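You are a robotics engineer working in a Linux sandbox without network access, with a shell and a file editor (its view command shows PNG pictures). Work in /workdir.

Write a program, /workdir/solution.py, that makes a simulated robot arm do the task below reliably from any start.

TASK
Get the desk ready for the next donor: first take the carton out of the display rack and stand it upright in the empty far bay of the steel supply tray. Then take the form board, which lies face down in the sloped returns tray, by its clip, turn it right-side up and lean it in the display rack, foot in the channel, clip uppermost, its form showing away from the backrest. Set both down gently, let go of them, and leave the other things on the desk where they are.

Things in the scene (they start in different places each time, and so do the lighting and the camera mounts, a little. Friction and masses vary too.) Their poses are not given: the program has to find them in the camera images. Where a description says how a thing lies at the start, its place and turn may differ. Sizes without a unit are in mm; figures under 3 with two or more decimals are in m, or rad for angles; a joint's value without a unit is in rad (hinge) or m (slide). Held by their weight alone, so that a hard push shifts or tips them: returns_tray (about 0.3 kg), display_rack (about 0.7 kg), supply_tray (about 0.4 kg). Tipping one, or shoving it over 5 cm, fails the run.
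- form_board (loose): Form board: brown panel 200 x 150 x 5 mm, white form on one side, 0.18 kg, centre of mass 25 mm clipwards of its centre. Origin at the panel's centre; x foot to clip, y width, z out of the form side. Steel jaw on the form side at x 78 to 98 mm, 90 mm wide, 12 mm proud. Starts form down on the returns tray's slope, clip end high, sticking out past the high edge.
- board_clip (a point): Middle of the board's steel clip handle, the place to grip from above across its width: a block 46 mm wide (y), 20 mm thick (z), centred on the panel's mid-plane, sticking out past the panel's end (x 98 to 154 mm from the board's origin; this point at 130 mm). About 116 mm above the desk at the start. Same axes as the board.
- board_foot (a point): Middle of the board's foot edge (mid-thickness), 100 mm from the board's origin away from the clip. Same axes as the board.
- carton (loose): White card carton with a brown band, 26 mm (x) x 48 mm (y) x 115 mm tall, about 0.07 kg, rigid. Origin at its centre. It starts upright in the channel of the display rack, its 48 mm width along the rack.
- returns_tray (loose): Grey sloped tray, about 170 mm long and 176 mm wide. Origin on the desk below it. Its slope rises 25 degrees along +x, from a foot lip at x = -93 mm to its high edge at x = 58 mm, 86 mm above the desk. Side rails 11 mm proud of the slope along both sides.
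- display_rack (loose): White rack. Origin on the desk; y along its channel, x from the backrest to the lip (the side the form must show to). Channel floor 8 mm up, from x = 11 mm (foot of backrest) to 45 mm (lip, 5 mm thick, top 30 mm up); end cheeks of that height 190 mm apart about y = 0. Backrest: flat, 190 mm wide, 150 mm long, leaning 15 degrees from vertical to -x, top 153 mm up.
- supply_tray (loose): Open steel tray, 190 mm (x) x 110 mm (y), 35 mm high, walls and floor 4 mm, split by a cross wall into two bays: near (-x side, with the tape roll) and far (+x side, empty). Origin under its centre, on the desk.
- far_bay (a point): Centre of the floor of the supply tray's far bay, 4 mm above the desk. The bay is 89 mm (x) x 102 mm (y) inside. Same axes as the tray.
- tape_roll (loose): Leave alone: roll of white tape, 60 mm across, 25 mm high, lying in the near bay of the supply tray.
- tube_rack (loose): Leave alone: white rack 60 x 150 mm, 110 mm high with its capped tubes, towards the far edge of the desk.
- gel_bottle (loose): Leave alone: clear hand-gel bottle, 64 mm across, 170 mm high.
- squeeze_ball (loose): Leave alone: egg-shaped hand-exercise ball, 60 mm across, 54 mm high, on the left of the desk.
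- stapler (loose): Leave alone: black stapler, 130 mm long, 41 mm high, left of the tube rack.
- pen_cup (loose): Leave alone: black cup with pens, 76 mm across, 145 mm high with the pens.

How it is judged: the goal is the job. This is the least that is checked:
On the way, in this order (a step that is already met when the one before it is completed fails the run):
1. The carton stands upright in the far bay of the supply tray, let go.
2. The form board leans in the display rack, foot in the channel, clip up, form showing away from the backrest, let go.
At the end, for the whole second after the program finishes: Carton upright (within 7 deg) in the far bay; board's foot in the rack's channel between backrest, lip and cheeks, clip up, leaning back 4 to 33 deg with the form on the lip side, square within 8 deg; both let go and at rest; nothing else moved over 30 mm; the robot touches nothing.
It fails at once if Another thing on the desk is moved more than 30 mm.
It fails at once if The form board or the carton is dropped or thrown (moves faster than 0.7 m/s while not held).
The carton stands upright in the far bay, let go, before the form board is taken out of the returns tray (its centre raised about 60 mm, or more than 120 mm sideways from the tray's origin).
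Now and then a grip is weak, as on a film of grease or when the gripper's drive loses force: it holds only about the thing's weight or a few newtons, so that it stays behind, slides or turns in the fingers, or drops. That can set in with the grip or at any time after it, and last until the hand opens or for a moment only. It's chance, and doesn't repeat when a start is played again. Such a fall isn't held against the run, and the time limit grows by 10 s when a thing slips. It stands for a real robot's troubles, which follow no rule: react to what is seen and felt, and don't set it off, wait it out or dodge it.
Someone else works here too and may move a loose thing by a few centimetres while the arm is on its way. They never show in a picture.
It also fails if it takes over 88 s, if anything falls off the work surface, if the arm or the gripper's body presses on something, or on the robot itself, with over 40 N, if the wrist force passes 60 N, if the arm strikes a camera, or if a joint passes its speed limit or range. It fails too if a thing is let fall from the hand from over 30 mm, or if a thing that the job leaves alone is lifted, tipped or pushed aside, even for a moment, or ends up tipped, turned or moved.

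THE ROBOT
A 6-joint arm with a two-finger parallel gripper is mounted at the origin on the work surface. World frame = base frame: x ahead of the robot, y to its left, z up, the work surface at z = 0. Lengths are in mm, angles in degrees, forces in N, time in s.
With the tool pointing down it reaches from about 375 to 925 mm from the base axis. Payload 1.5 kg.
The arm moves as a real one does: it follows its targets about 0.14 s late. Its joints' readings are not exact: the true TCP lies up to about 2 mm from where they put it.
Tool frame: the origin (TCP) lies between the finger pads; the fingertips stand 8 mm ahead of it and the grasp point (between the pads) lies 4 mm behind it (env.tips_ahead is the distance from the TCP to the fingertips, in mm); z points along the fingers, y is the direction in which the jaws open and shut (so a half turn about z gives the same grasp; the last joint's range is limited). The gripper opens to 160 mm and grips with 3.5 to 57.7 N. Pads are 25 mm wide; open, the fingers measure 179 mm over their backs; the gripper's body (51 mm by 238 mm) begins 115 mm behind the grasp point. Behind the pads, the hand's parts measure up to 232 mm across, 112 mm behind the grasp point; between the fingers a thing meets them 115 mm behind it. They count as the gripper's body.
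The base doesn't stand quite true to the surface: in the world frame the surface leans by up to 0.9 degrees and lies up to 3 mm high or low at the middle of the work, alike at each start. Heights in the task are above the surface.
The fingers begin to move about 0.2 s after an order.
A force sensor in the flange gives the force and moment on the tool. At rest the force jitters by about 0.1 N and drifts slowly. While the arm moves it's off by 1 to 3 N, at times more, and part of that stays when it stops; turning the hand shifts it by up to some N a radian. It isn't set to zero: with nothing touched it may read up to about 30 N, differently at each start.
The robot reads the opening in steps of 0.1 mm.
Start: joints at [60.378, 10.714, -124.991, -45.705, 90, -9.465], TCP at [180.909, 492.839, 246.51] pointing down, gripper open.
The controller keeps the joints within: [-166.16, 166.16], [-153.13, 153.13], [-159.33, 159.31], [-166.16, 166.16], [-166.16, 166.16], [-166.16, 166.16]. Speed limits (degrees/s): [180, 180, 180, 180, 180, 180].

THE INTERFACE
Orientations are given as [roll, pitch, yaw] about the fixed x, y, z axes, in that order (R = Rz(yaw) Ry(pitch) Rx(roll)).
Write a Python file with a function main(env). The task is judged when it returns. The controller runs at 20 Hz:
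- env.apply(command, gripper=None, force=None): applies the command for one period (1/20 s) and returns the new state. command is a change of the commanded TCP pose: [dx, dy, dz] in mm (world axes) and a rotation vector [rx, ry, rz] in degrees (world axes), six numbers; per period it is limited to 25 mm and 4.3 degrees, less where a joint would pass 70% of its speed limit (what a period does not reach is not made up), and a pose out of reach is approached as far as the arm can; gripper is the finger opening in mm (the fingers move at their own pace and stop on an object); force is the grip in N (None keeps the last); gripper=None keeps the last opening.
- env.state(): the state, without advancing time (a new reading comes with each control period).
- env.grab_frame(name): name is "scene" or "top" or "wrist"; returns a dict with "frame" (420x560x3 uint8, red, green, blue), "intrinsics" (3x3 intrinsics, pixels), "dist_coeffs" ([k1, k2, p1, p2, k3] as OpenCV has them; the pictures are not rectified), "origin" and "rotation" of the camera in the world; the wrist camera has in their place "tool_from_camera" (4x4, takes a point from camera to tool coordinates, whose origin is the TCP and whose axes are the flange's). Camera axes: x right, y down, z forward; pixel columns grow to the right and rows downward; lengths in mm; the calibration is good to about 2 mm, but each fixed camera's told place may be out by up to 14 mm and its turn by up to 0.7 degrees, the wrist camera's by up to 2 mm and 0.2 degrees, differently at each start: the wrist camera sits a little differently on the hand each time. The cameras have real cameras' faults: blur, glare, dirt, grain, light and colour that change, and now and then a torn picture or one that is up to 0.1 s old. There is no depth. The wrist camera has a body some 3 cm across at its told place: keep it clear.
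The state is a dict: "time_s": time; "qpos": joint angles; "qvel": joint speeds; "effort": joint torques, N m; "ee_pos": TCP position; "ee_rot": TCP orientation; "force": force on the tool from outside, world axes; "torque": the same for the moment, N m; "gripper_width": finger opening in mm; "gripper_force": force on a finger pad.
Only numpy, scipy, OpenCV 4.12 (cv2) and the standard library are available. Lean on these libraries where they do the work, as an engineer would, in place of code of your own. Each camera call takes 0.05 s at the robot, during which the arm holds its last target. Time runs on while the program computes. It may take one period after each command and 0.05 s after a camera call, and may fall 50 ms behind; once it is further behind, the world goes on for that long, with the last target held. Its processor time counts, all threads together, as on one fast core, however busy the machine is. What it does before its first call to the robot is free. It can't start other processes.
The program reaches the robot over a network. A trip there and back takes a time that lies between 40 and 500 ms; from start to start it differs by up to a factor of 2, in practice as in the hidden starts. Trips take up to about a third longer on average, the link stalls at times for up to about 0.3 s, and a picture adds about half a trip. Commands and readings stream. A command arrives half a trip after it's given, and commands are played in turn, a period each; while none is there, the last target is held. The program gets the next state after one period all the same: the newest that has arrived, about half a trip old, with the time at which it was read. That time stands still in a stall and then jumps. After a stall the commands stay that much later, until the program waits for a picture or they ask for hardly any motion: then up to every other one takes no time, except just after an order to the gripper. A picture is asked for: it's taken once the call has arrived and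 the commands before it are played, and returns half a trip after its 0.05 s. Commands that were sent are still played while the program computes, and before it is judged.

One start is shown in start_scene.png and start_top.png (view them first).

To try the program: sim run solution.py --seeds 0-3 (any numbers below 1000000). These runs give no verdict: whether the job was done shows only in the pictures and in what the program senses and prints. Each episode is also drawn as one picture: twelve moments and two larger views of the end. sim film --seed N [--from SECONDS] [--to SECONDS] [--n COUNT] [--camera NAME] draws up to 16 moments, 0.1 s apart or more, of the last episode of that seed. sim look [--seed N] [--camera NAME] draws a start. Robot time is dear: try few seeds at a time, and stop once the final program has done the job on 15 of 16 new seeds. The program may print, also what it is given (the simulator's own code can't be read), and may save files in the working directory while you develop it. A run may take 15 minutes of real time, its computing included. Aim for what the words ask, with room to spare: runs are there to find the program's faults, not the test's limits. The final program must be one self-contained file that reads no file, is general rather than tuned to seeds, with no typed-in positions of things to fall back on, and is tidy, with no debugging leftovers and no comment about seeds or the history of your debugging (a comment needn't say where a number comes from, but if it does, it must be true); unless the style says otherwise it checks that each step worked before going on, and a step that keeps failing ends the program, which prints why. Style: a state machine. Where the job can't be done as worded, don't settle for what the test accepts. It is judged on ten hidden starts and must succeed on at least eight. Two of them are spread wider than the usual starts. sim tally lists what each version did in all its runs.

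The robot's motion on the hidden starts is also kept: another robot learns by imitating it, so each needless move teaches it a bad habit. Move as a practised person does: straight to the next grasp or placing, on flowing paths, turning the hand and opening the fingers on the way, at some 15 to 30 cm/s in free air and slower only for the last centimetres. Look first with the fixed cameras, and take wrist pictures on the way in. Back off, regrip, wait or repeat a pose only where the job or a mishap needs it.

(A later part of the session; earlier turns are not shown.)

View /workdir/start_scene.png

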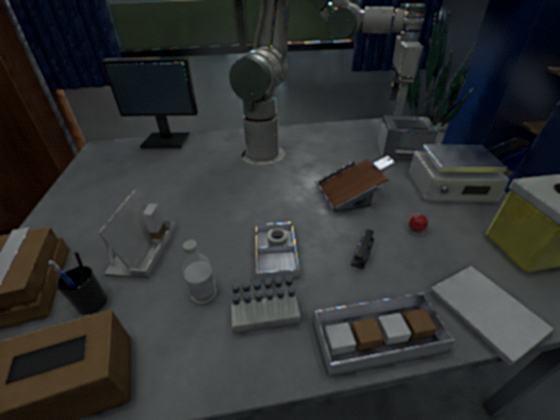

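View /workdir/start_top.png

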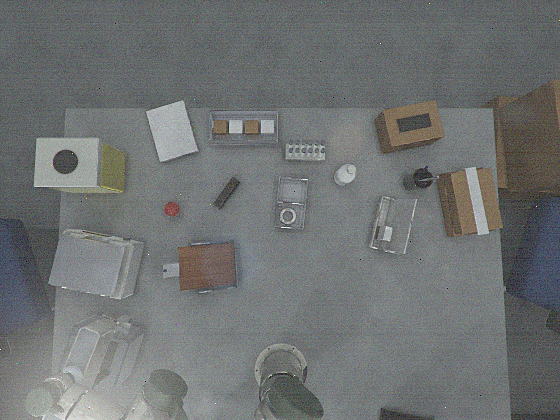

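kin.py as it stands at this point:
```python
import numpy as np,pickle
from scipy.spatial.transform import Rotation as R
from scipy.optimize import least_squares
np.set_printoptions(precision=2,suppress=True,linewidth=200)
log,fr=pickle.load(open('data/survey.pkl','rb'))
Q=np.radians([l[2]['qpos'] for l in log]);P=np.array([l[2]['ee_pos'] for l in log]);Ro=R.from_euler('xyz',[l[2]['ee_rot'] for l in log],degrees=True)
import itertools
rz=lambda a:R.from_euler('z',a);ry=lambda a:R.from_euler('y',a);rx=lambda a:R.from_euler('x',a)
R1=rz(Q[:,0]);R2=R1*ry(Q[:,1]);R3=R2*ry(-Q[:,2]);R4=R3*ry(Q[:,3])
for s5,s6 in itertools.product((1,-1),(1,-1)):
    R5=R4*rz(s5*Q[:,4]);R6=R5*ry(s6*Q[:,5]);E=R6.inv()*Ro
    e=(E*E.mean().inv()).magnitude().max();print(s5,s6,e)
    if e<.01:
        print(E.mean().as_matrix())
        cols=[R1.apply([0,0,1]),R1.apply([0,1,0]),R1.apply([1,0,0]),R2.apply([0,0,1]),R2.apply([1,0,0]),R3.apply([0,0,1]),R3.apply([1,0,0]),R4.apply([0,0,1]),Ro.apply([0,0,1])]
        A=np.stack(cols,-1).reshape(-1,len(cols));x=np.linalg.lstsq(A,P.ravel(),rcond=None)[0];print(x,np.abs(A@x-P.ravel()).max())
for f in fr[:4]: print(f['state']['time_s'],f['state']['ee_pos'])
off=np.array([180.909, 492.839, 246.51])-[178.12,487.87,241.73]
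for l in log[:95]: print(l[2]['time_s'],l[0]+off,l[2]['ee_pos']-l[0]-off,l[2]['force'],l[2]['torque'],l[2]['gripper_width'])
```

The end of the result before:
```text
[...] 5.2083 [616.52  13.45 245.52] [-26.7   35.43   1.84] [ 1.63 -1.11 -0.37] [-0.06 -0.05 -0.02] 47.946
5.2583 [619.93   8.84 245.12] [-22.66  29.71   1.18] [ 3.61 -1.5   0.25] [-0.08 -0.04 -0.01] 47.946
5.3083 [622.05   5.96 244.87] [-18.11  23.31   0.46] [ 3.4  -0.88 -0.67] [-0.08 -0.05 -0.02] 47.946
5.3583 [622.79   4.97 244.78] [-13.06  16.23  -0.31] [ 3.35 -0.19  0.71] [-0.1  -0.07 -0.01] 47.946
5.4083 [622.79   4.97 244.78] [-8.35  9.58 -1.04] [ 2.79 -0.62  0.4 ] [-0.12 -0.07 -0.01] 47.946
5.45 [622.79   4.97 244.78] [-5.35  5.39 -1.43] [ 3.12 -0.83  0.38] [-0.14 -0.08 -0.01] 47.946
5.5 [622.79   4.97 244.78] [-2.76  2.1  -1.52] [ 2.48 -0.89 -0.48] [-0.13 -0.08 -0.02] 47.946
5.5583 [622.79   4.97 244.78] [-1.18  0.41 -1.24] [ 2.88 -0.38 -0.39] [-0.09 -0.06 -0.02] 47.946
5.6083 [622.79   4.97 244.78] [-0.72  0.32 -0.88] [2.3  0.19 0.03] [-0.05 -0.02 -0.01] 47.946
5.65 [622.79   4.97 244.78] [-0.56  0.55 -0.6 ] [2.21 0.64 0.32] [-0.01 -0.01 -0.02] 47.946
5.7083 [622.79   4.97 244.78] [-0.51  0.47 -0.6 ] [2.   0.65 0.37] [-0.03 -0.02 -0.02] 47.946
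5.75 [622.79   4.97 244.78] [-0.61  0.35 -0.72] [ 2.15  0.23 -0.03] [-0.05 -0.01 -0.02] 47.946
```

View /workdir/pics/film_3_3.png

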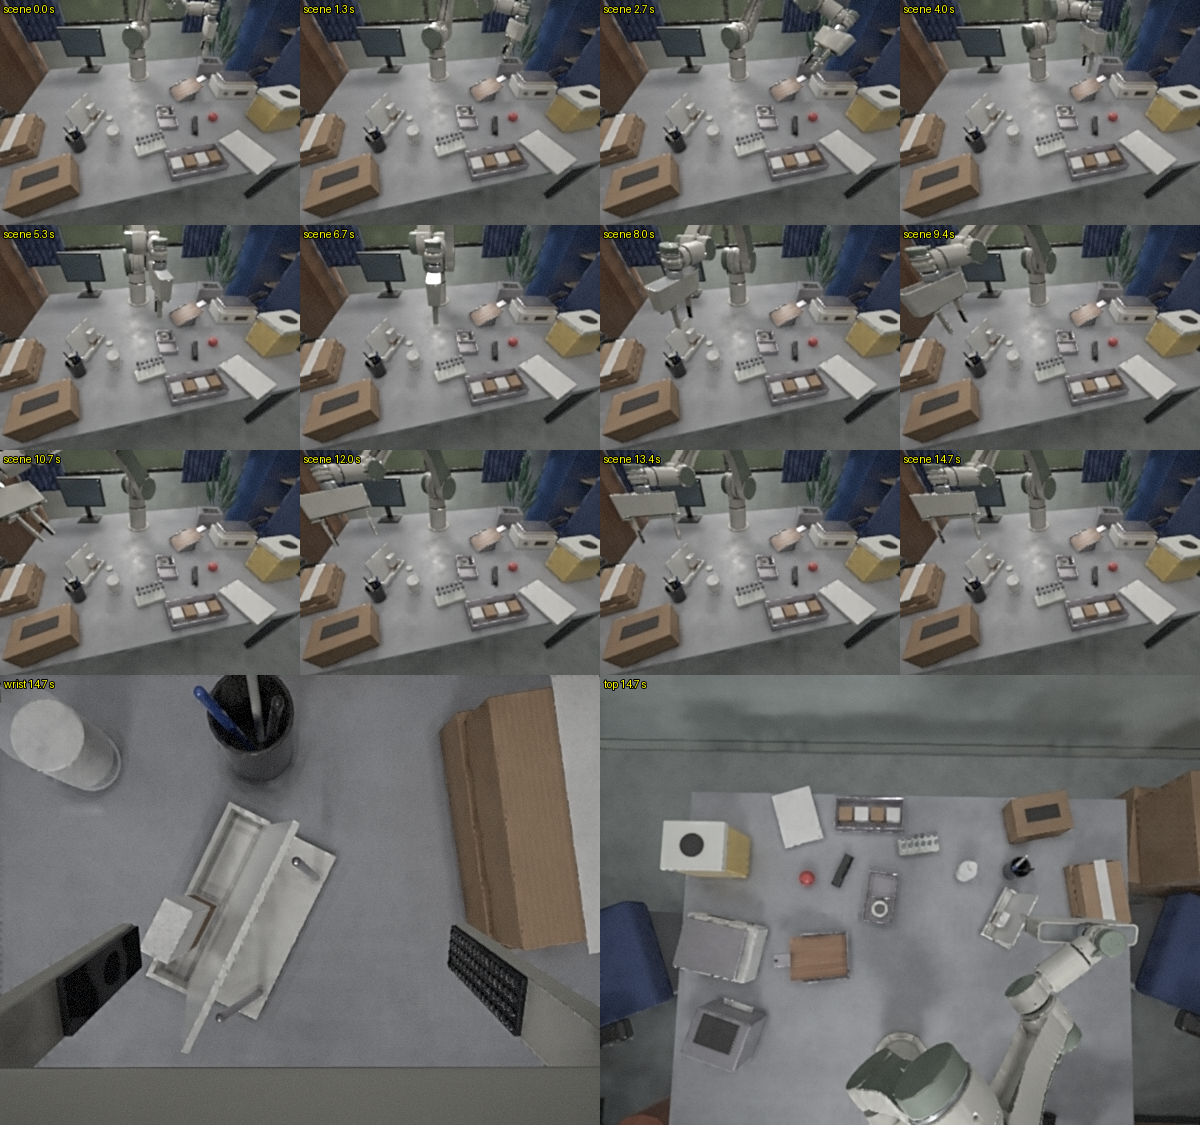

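```bash
cd /workdir; cat > p1.py <<'E'
import itertools

import cv2
import numpy as np
from numpy.lib.stride_tricks import sliding_window_view
from scipy.ndimage import gaussian_filter1d, uniform_filter1d
from scipy.spatial.transform import Rotation, Slerp

cv2.setNumThreads(1)

# ---------------------------------------------------------------- geometry
# Poses are 4x4 matrices, lengths are in mm and angles in degrees.

UP = np.array([0.0, 0.0, 1.0])


def pose(xyz=(0, 0, 0), roll=0.0, pitch=0.0, yaw=0.0):
    T = np.eye(4)
    T[:3, :3] = Rotation.from_euler("xyz", [roll, pitch, yaw], degrees=True).as_matrix()
    T[:3, 3] = xyz
    return T


def inverse(T):
    return np.linalg.inv(T)


def transform(T, points):
    return np.asarray(points) @ T[:3, :3].T + T[:3, 3]


def shifted(T, offset):
    T = T.copy()
    T[:3, 3] += offset
    return T


def turned(T, rotvec, about=None):
    """T turned about world axes through a point, by default its own origin."""
    about = T[:3, 3] if about is None else about
    turn = np.eye(4)
    turn[:3, :3] = Rotation.from_rotvec(rotvec, degrees=True).as_matrix()
    return shifted(turn @ shifted(T, -about), about)


def turn_between(A, B):
    return Rotation.from_matrix(B[:3, :3] @ A[:3, :3].T).as_rotvec(degrees=True)


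def distance(A, B):
    return np.linalg.norm(A[:3, 3] - B[:3, 3])


def heading(vector):
    return np.degrees(np.arctan2(vector[1], vector[0]))


def angle(a, b):
    return np.degrees(np.arccos(np.clip(np.dot(a, b), -1, 1)))


def unit(vectors):
    return vectors / (np.linalg.norm(vectors, axis=-1, keepdims=True) + 1e-9)


# ------------------------------------------------------------------ shapes

DIRECTIONS = 8                      # feature maps 0..7 hold edges, by direction
BROWN, WHITE, PLAIN = 8, 9, -1      # the next two hold colours


def box(x, y, z, frame=np.eye(4)):
    """A box from its limits along the axes of a frame: (pose, half sizes)."""
    limits = np.array([x, y, z], float)
    return frame @ pose(limits.mean(1)), np.ptp(limits, axis=1) / 2


class Shape:
    """A union of boxes, sampled into edge points and coloured surface points."""

    def __init__(self, boxes, spacing, colour=None):
        self.frames = np.array([inverse(T) for T, _ in boxes])
        self.halves = np.array([half for _, half in boxes])
        signs = np.array(list(itertools.product((-1, 1), repeat=3)))
        self.corners = np.vstack([transform(T, signs * half) for T, half in boxes])
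        self.centre = (self.corners.min(0) + self.corners.max(0)) / 2
        edges, faces = [], []
        for (T, half), i in itertools.product(boxes, range(3)):
            j, k = (i + 1) % 3, (i + 2) % 3
            axes, origin = T[:3, :3].T, T[:3, 3]
            for a, b in itertools.product((-1, 1), repeat=2):
                points = (origin + a * half[j] * axes[j] + b * half[k] * axes[k]
                          + np.outer(self._ticks(half[i], spacing), axes[i]))
                filled = sum(self.clearance(points + c * axes[j] + d * axes[k]) <= 0
                             for c, d in itertools.product((-0.6, 0.6), repeat=2))
                edges += [(p, axes[i]) for p in points[filled % 2 == 1]]
            for a in (-1, 1):
                grid = itertools.product(self._ticks(half[j], 2 * spacing),
                                         self._ticks(half[k], 2 * spacing))
                faces += [(origin + a * half[i] * axes[i] + u * axes[j] + v * axes[k], a * axes[i],
                           min(half[j], spacing) * min(half[k], spacing)) for u, v in grid]
        self.edges, self.tangents = map(np.array, zip(*edges))
        self.faces, self.normals, self.areas = map(np.array, zip(*faces))
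        self.colours = np.array([colour(p, n) if colour else PLAIN for p, n, _ in faces])

    @staticmethod
    def _ticks(half, spacing):
        count = max(1, round(2 * half / spacing))
        return ((np.arange(count) + 0.5) / count * 2 - 1) * half

    def _local(self, points):
        return self.frames[:, :3, :3] @ points.T + self.frames[:, :3, 3:]

    def clearance(self, points):
        """Distance of each point from the shape; zero inside it."""
        outside = np.maximum(np.abs(self._local(points)) - self.halves[:, :, None], 0)
        return np.linalg.norm(outside, axis=1).min(0)

    def hides(self, points, eye):
        """Whether the shape lies between the eye and each point."""
        start = self._local(eye[None])
        rate = 1 / (self._local(points) - start + 1e-9)
        middle, span = -start * rate, (self.halves[:, :, None] - 0.15) * np.abs(rate)
        enter, leave = (middle - span).max(1), (middle + span).min(1)
        return ((enter < leave) & (enter < 1) & (leave > 0)).any(0)


def board_colour(point, normal):
    if point[0] > 100.1 or abs(point[2]) > 2.6:
        return PLAIN
    return WHITE if normal[2] > 0.5 else BROWN


def carton_colour(point, _normal):
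    return BROWN if -32 < point[2] < -2 else WHITE


BACKREST = pose((11, 0, 8), pitch=-15)
RACK = Shape([box((-75, 50), (-100, 100), (0, 8)),
              box((45, 50), (-100, 100), (8, 30)),
              box((5, 45), (-100, -95), (8, 30)),
              box((5, 45), (95, 100), (8, 30)),
              box((-5, 0), (-95, 95), (0, 150), BACKREST)], 12, lambda point, normal: WHITE)
TRAY = Shape([box((-95, 95), (-55, 55), (0, 4))]
             + [box((-95, 95), (y, y + 4), (4, 35)) for y in (-55, 51)]
             + [box((x, x + 4), (-51, 51), (4, 35)) for x in (-95, -2, 91)], 14)
BOARD = Shape([box((-100, 100), (-75, 75), (-2.5, 2.5)),
               box((98, 154), (-23, 23), (-10, 10)),
               box((78, 98), (-45, 45), (2.5, 14.5))], 10, board_colour)
CARTON = Shape([box((-13, 13), (-24, 24), (-57.5, 57.5))], 5, carton_colour)

BOARD_ON_SLOPE = pose((0, 0, 61), roll=180, pitch=-25)
CARTON_IN_CHANNEL = pose((28, 0, 65.5))

# ------------------------------------------------------------------ vision


class View:
    """One picture, with its camera's pose and the feature maps that shapes are matched to."""

    MARGIN = 80

    def __init__(self, shot, camera, mask=None):
        self.camera, self.eye = camera, camera[:3, 3]
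        self.K, self.distortion = np.array(shot["intrinsics"]), np.array(shot["dist_coeffs"])
        self.blockers = []          # (shape, pose) of things that may hide the one looked for
        image = cv2.GaussianBlur(shot["frame"].astype(np.float32), (0, 0), 0.9)
        self.mask = np.ones(image.shape[:2], bool) if mask is None else mask
        desk = image[::6, ::6][self.mask[::6, ::6]] + 1
        tint = np.median(desk / desk.mean(1, keepdims=True), axis=0)
        red, green, blue = cv2.split(image / (tint * np.median(desk)))
        grey = (red + green + blue) / 3
        light, warmth = np.log(grey + 0.3), (red - blue) / (red + blue + 0.2)
        self.gradients = np.dstack([cv2.Sobel(layer, cv2.CV_32F, dx, 1 - dx, scale=1 / 8)
                                    for layer in (light, warmth) for dx in (1, 0)])
        self.floor = 0.012 + 2 * np.median(np.abs(self.gradients[::4, ::4, :2]))
        along = []
        for a in np.arange(DIRECTIONS) * np.pi / DIRECTIONS:
            parts = cv2.transform(self.gradients, np.kron(np.eye(2), [np.cos(a), np.sin(a)]))
            along.append(cv2.magnitude(*cv2.split(parts)))
        maps = [np.maximum(along[k] - along[k - DIRECTIONS // 2], 0) for k in range(DIRECTIONS)]
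        maps = [m / (m + self.floor) for m in maps]
        small = np.clip(grey[::8, ::8] * 80, 0, 255).astype(np.uint8)
        small[~self.mask[::8, ::8]] = 80
        around = cv2.resize(cv2.medianBlur(small, 15 if mask is None else 51), grey.shape[::-1])
        brown = np.clip((warmth - 0.06) / 0.1, 0, 1) * (red < 2.6 * green)
        white = np.clip((grey * 80 / np.maximum(around, 1) - 1) / 0.3, 0, 1) * (1 - brown)
        self.maps = np.array([np.pad(m * self.mask, self.MARGIN) for m in maps + [brown, white]])
        self.wide_maps = np.array([cv2.blur(m, (3, 3)) for m in self.maps])

    def project(self, points):
        local = (points - self.eye) @ self.camera[:3, :3]
        xy = local[:, :2] / np.maximum(local[:, 2:], 1)
        r2 = np.minimum((xy * xy).sum(1, keepdims=True), 1.6)
        k1, k2, _, _, k3 = self.distortion
        return xy * (1 + r2 * (k1 + r2 * (k2 + r2 * k3))) * np.diag(self.K)[:2] + self.K[:2, 2]

    def point_at(self, pixel, height):
        xy = cv2.undistortPoints(np.reshape(pixel, (1, 1, 2)), self.K, self.distortion)
        ray = self.camera[:3, :3] @ np.append(xy, 1)
        return self.eye + ray * (height - self.eye[2]) / ray[2]

    def _seen(self, shape, T, points):
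        """Indices, world points and pixels of those points of a shape that are in sight."""
        world = transform(T, points)
        pixels = self.project(world)
        u, v = np.rint(pixels).astype(int).T
        rows, columns = self.mask.shape
        seen = (u > 3) & (u < columns - 4) & (v > 3) & (v < rows - 4)
        seen[seen] = self.mask[v[seen], u[seen]]
        for other, place in [(shape, T)] + self.blockers:
            back = inverse(place)
            seen &= ~other.hides(transform(back, world), transform(back, self.eye))
        return np.flatnonzero(seen), world[seen], pixels[seen]

    def edges(self, shape, T):
        """Edge points in sight: world points, pixels, image normals and weights."""
        index, world, pixels = self._seen(shape, T, shape.edges)
        along = self.project(world + shape.tangents[index] @ T[:3, :3].T) - pixels
        return world, pixels, unit(along[:, ::-1] * [1, -1]), np.linalg.norm(along, axis=1)

    def match(self, shape, T, radius=0, stride=1):
        """Slide a shape over the picture: the best score (0 to 1) and its shift in pixels."""
        _, pixels, normals, weights = self.edges(shape, T)
        if len(pixels) < 8:
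            return 0.0, np.zeros(2)
        slant = np.arctan2(normals[:, 1], normals[:, 0])
        layers = np.rint(slant * DIRECTIONS / np.pi).astype(int) % DIRECTIONS
        weights = weights / (weights.sum() + 0.06 * len(shape.edges) * weights.mean())
        facing = shape.normals @ unit(transform(inverse(T), self.eye) - shape.centre)
        coloured = np.flatnonzero((shape.colours != PLAIN) & (facing > 0.02))
        if len(coloured):
            index, _, spots = self._seen(shape, T, shape.faces[coloured])
            areas = (shape.areas * facing)[coloured[index]]
            pixels = np.vstack([pixels, spots])
            layers = np.r_[layers, shape.colours[coloured[index]]]
            weights = np.r_[0.75 * weights, 0.25 * areas / max(areas.sum(), 1)]
        radius = min(int(radius), self.MARGIN) // stride * stride
        u, v = (np.rint(pixels).astype(int) + self.MARGIN - radius).T
        windows = sliding_window_view(self.maps if stride == 1 else self.wide_maps,
                                      (2 * radius + 1,) * 2, axis=(1, 2))[..., ::stride, ::stride]
        scores = np.einsum("i,ijk->jk", weights.astype(np.float32), windows[layers, v, u])
        _, best, _, place = cv2.minMaxLoc(scores)
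        return best, np.array(place, float) * stride - radius

    def search(self, shape, guesses, reach, stride=1):
        """Slide each guess up to `reach` mm over the desk: (score, pose) pairs, best first."""
        found = []
        for T in guesses:
            centre = transform(T, shape.centre)
            depth = max((centre - self.eye) @ self.camera[:3, 2], 50)
            score, shift = self.match(shape, T, reach * self.K[0, 0] / depth + 1, stride)
            if score > 0:
                spot = self.point_at(self.project(centre[None])[0] + shift, centre[2])
                T = shifted(T, spot - centre)
            found.append((score, T))
        return sorted(found, key=lambda item: -item[0])

    def edge_errors(self, shape, T, reach):
        """Distances in pixels from a shape's edges to the picture's, their Jacobian and weights."""
        world, pixels, normals, _ = self.edges(shape, T)
        if not len(world):
            return np.zeros(0), np.zeros((0, 6)), np.zeros(0)
        steps = np.arange(-reach, reach + 0.1, 0.25)
        line = (pixels[:, None] + steps[:, None] * normals[:, None]).astype(np.float32)
        samples = cv2.remap(self.gradients, line, None, cv2.INTER_CUBIC)
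        across = np.einsum("ijkl,il->ijk", samples.reshape(len(world), -1, 2, 2), normals)
        strength = gaussian_filter1d(np.linalg.norm(across, axis=2), 1.5, axis=1, mode="nearest")
        inner = strength[:, 1:-1]
        peaks = (inner > strength[:, :-2]) & (inner >= strength[:, 2:])
        merit = peaks * inner / (inner + 3 * self.floor) * np.exp(-(steps[1:-1] / reach) ** 2)
        slope = np.column_stack([((self.project(world + axis) - pixels) * normals).sum(1)
                                 for axis in np.eye(3)])
        jacobian = np.hstack([slope, np.radians(np.cross(world - T[:3, 3], slope))])
        return steps[1:-1][merit.argmax(1)], jacobian, merit.max(1)


ON_DESK = (20, 20, 4, 0.3, 0.3, 10)     # how far a guess may be out: mm along and degrees about x, y, z
LEVEL = (20, 20, 0.01, 0.01, 0.01, 10)
FREE = (15, 15, 15, 10, 10, 10)


def refine(views, shape, T, spread):
    """Robust least-squares fit of a shape's edges to the pictures, starting from a close guess."""
    prior, moved = 1 / np.square(spread), np.zeros(6)
    for reach in (5, 4, 3, 3, 2, 2, 2):
        errors, jacobian, weights = map(
            np.concatenate, zip(*(view.edge_errors(shape, T, reach) for view in views)))
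        weighted = jacobian.T * weights / (1 + (3 * errors / reach) ** 2)
        step = np.linalg.solve(weighted @ jacobian + np.diag(prior), weighted @ errors - prior * moved)
        moved += step
        T = shifted(turned(T, step[3:]), step[:3])
    return T


def yawed(T, angles):
    return [turned(T, a * UP) for a in angles]


def distinct(found, count):
    """The first few poses of a search that differ from each other."""
    kept = []
    for _, T in found:
        if all(distance(T, other) > 25 or np.linalg.norm(turn_between(T, other)) > 20 for other in kept):
            kept.append(T)
            if len(kept) == count:
                break
    return kept


def find_on_desk(top, scene, shape, attitudes):
    """Search the arm's workspace in the top picture, and let the scene picture judge the finds."""
    tiles = itertools.product((450, 670), range(-440, 441, 220))
    guesses = [shifted(T, (x, y, 0)) for x, y in tiles for T in attitudes]
    finds = []
    for T in distinct(top.search(shape, guesses, 112, 2), 6):
        score, T = top.search(shape, yawed(T, (-6, -3, 0, 3, 6)), 15)[0]
        finds.append(((score + scene.search(shape, [T], 40)[0][0]) / 2, T))
    finds.sort(key=lambda item: -item[0]) #DBG
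    find_on_desk.all = finds #DBG
    return max(finds, key=lambda item: item[0])


def find_near(view, shape, guess, reach=60, turn=15):
    """Find a thing that stands on the desk near a guess: (score, pose)."""
    _, T = view.search(shape, yawed(guess, np.arange(-turn, turn + 1, 3)), reach, 3)[0]
    guesses = [shifted(G, dz * UP) for G in yawed(T, (-1.5, 0, 1.5)) for dz in (-4, 0, 4)]
    T = refine([view], shape, view.search(shape, guesses, 7)[0][1], ON_DESK)
    return view.match(shape, T)[0], T


def wrist_view(shot, tool, opening):
    """A wrist picture with the hand masked out."""
    to_camera = inverse(np.array(shot["tool_from_camera"]))
    half = opening / 2
    parts = [[(x, y, -112) for x in (-26, 22) for y in (-119, 119)]]
    for side in (-1, 1):
        parts.append([(x, side * (half + y), z) for x in (-14, 14)
                      for y, z in ((-1, 9), (10, 9), (-1, -45), (5, -112), (24, -112))])
    mask = np.ones(shot["frame"].shape[:2], np.uint8)
    for part in parts:
        pixels = transform(to_camera, part) @ np.transpose(shot["intrinsics"])
        cv2.fillConvexPoly(mask, cv2.convexHull(np.int32(pixels[:, :2] / pixels[:, 2:])), 0)
    return View(shot, tool @ shot["tool_from_camera"], mask > 0)
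E
cat > dev.py <<'E'
from p1 import *
import pickle,time
np.set_printoptions(precision=1,suppress=True,linewidth=200)
def mk(f):
    if 'origin' in f: return View(f,pose(f['origin'],*f['rotation']))
    s=f['state']; return wrist_view(f,pose(s['ee_pos'],*s['ee_rot']),s['gripper_width'])
def fmt(T): return np.r_[T[:3,3],Rotation.from_matrix(T[:3,:3]).as_euler('xyz',degrees=True)]
def draw(f,v,items,k=2):
    im=f['frame'][...,::-1].copy(); im[~v.mask,0]=140
    im=cv2.resize(im,None,fx=k,fy=k,interpolation=cv2.INTER_CUBIC)
    for (sh,T),c in zip(items,[(0,0,255),(0,255,0),(255,0,0),(0,255,255)]*3):
        for p in v.edges(sh,T)[1]: cv2.circle(im,tuple(np.int32((p+.5)*k).tolist()),1,c,-1)
    return im
def mont(c,n,name='m.png'):
    c=c+[c[0]*0]*(-len(c)%n)
    cv2.imwrite(name,np.vstack([np.hstack(c[i:i+n]) for i in range(0,len(c),n)]))
E
cat > t1.py <<'E'
from dev import *
log,fr=pickle.load(open('data/survey.pkl','rb'))
t=time.process_time();V=[mk(f) for f in fr];print((time.process_time()-t)/len(V))
res={}
for n,sh,att in [('rack',RACK,yawed(pose(),range(0,360,8))),('tray',TRAY,yawed(pose(),range(-88,89,8))),('board',BOARD,yawed(BOARD_ON_SLOPE,range(0,360,8)))]:
    t=time.process_time();s,T=find_on_desk(V[0],V[1],sh,att);res[n]=T
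    print(n,time.process_time()-t,[(round(s,2),fmt(T)[[0,1,5]]) for s,T in find_on_desk.all[:3]])
c=[]
for i,n,sh in [(4,'board',BOARD),(5,'board',BOARD),(6,'tray',TRAY),(7,'rack',RACK),(8,'rack',RACK),(9,'rack',RACK),(10,'rack',RACK)]:
    t=time.process_time();s,T=find_near(V[i],sh,res[n]);print(i,n,round(s,2),fmt(T),time.process_time()-t);it=[(sh,T)]
    if n=='rack':
        V[i].blockers=[(RACK,T)]
        s,C=V[i].search(CARTON,[T@pose((0,y,0))@CARTON_IN_CHANNEL for y in range(-70,71,7)],5)[0]
        C=refine([V[i]],CARTON,C,LEVEL);print('   carton',round(s,2),fmt(C),fmt(inverse(T)@C));it.append((CARTON,C))
    c.append(draw(fr[i],V[i],it,3)[:1150,:1000])
mont(c[3:],2);mont([c[0],c[2]],2,'m2.png')
E
python3 t1.py
```

View /workdir/m.png

View /workdir/m2.png

```text
0.09568460569230769
rack 0.386486616 [(0.4, array([ 533.6, -392. ,   64. ])), (0.4, array([ 538. , -387.6,   61. ])), (0.38, array([ 380.3,  567. , -102. ]))]
tray 0.11852384399999982 [(0.43, array([574.3,  64.1,  -6. ])), (0.37, array([393.6, 315.1, -83. ])), (0.35, array([393.7, 311.2,  94. ]))]
board 0.3159339000000001 [(0.67, array([374.3, 295.2,  96. ])), (0.42, array([367.4, 272.8,   0. ])), (0.42, array([374.8, 280.5, -85. ]))]
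4 board 0.69 [ 370.8  302.3   66.3 -179.8  -25.    94.4] 0.02241405899999993
5 board 0.78 [ 369.9  300.3   64.2 -179.8  -25.2   95. ] 0.02229923499999975
6 tray 0.71 [591.5  90.6   1.8   0.   -0.   -6.3] 0.017755596999999845
7 rack 0.52 [ 531.2 -377.8    4.4   -0.1    0.    64. ] 0.022649016999999994
   carton 0.51 [ 520.5 -341.1   69.8   -0.1    0.    64.2] [28.3 25.6 65.5 -0.  -0.   0.2]
8 rack 0.59 [ 531.  -378.2    4.6   -0.2    0.2   63.9] 0.026362407000000143
   carton 0.61 [ 607.3 -383.3   70.2   -0.2    0.2   62.3] [ 28.7 -71.   65.5   0.    0.   -1.6]
9 rack 0.65 [ 531.7 -378.7    2.4   -0.1   -0.3   63.7] 0.019718115999999952
   carton 0.71 [ 520.1 -341.9   68.    -0.1   -0.3   62.4] [28.3 26.5 65.5 -0.   0.  -1.3]
10 rack 0.65 [ 530.8 -376.5    3.9   -0.1   -0.2   64. ] 0.025342236999999823
   carton 0.63 [ 519.6 -339.9   69.5   -0.1   -0.2   63. ] [28.2 26.1 65.5 -0.   0.  -1. ]
```

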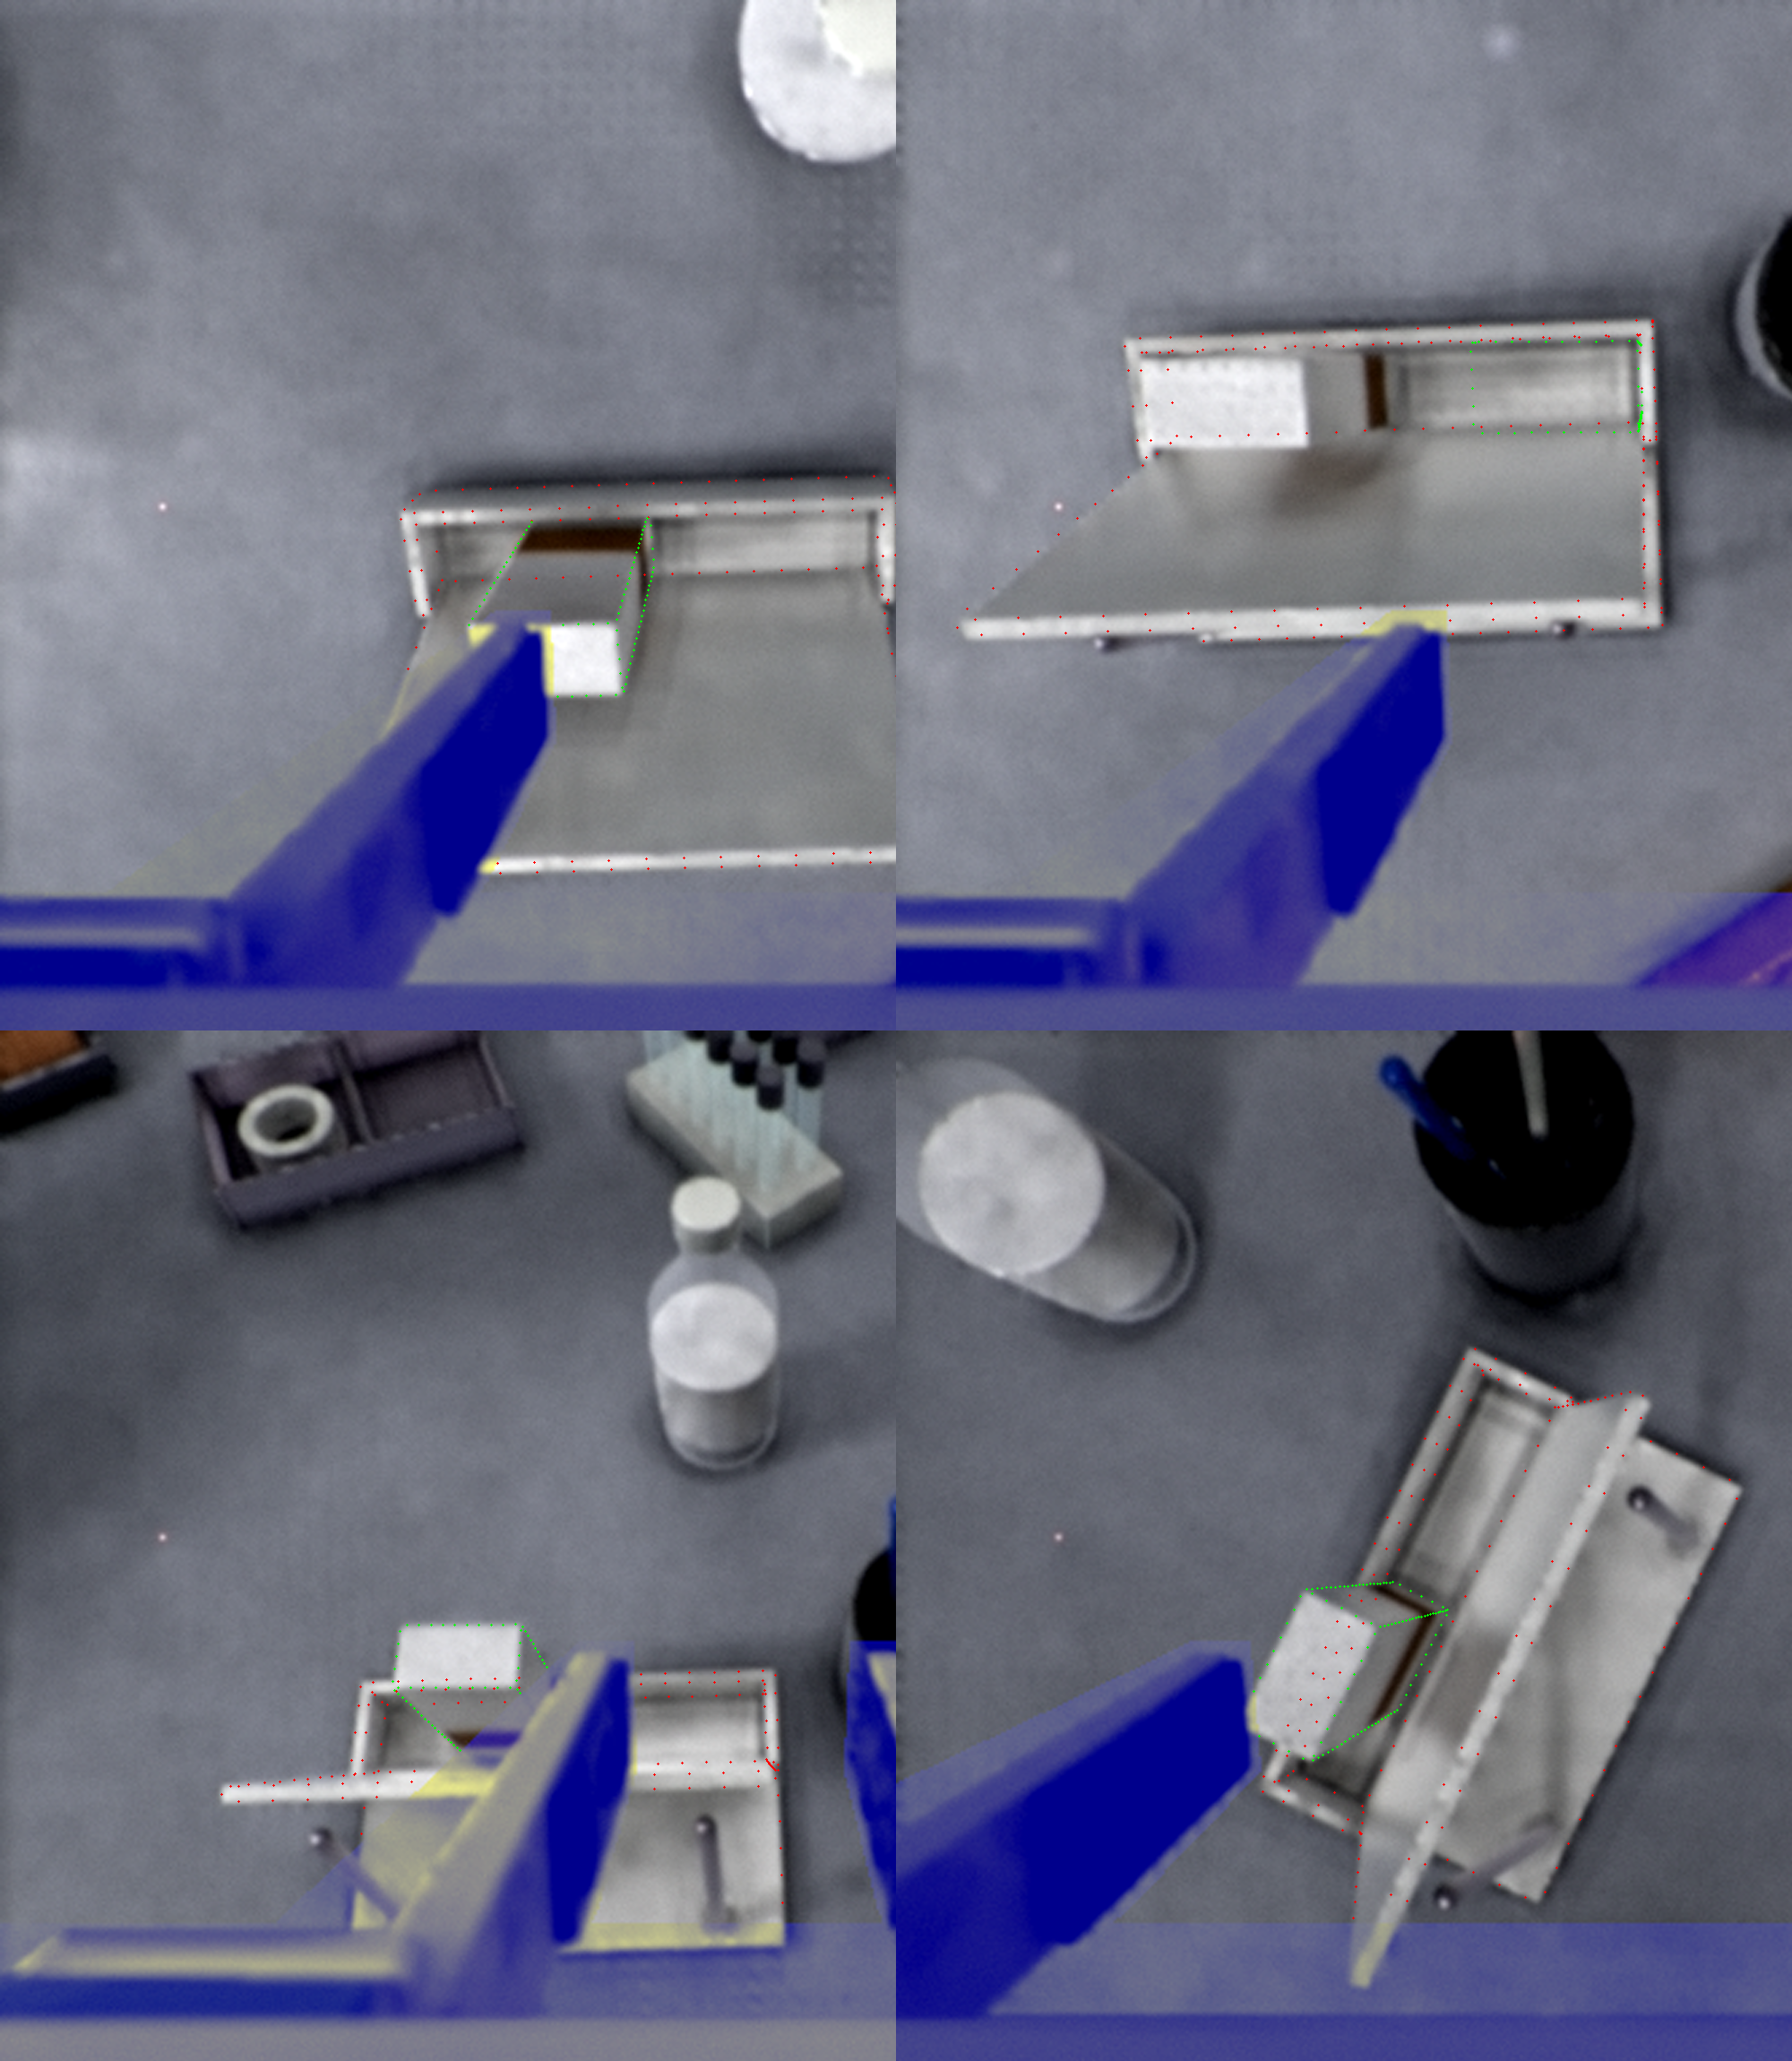

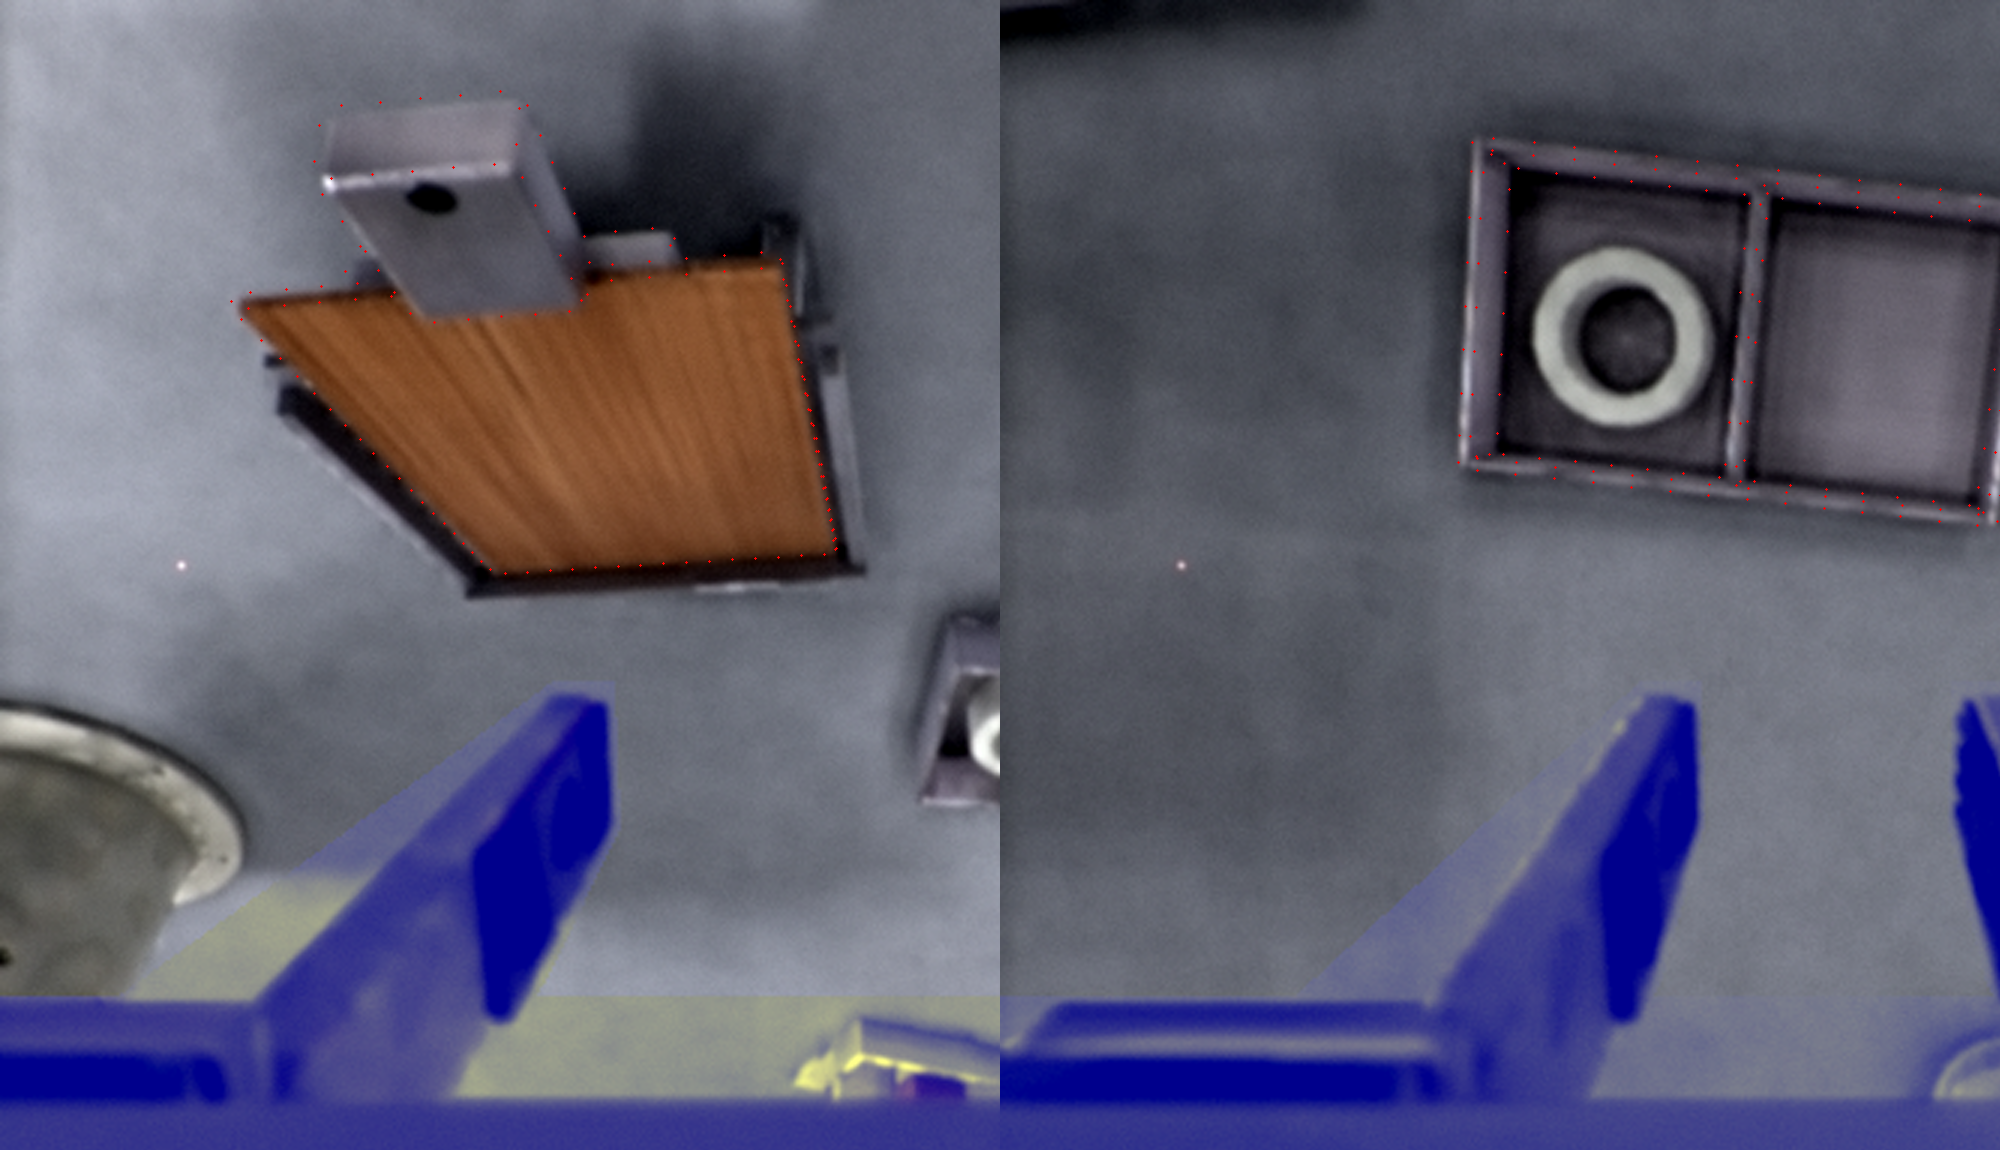

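```bash
cd /workdir; mkdir -p looks; for s in $(seq 100 147); do for c in top scene; do p=$(sim look --seed $s --camera $c | awk '{print $2}'); mv $p looks/${c}_$s.png; done; done
cat >> t1.py <<'E'
o=[]
for i,C,face in [(7,pose([520.5,-341.1,68],yaw=64),'x'),(8,pose([520.3,-341.5,68],yaw=64),'y'),(9,pose([520.1,-341.9,68],yaw=63),'-x'),(10,pose([519.6,-339.9,68],yaw=63),'-x')]:
    z=np.arange(-56,57,4.);p={'x':(13,0),'y':(0,-24),'-x':(-13,15)}[face]
    px=V[i].project(transform(C,[(*p,a) for a in z])).astype(np.float32)
    c=cv2.remap(fr[i]['frame'],px[None],None,cv2.INTER_LINEAR)[0].astype(float);print(i,z[(c[:,0]-c[:,2])/(c[:,0]+c[:,2]+20)>.15])
E
python3 t1.py | tail -4
python3 -c "
import cv2,numpy as np
c=[cv2.imread(f'looks/top_{s}.png')[100:340,110:480] for s in range(100,130)]
cv2.imwrite('m.png',np.vstack([np.hstack(c[i:i+5]) for i in range(0,30,5)]))"
```

View /workdir/m.png

```text
7 [-32. -28. -24. -20. -16. -12.  -8.]
8 [-28. -24. -20. -16. -12.  -8.]
9 [-28. -24. -20. -16. -12.  -8.]
10 [-28. -24. -20. -16. -12.]
```

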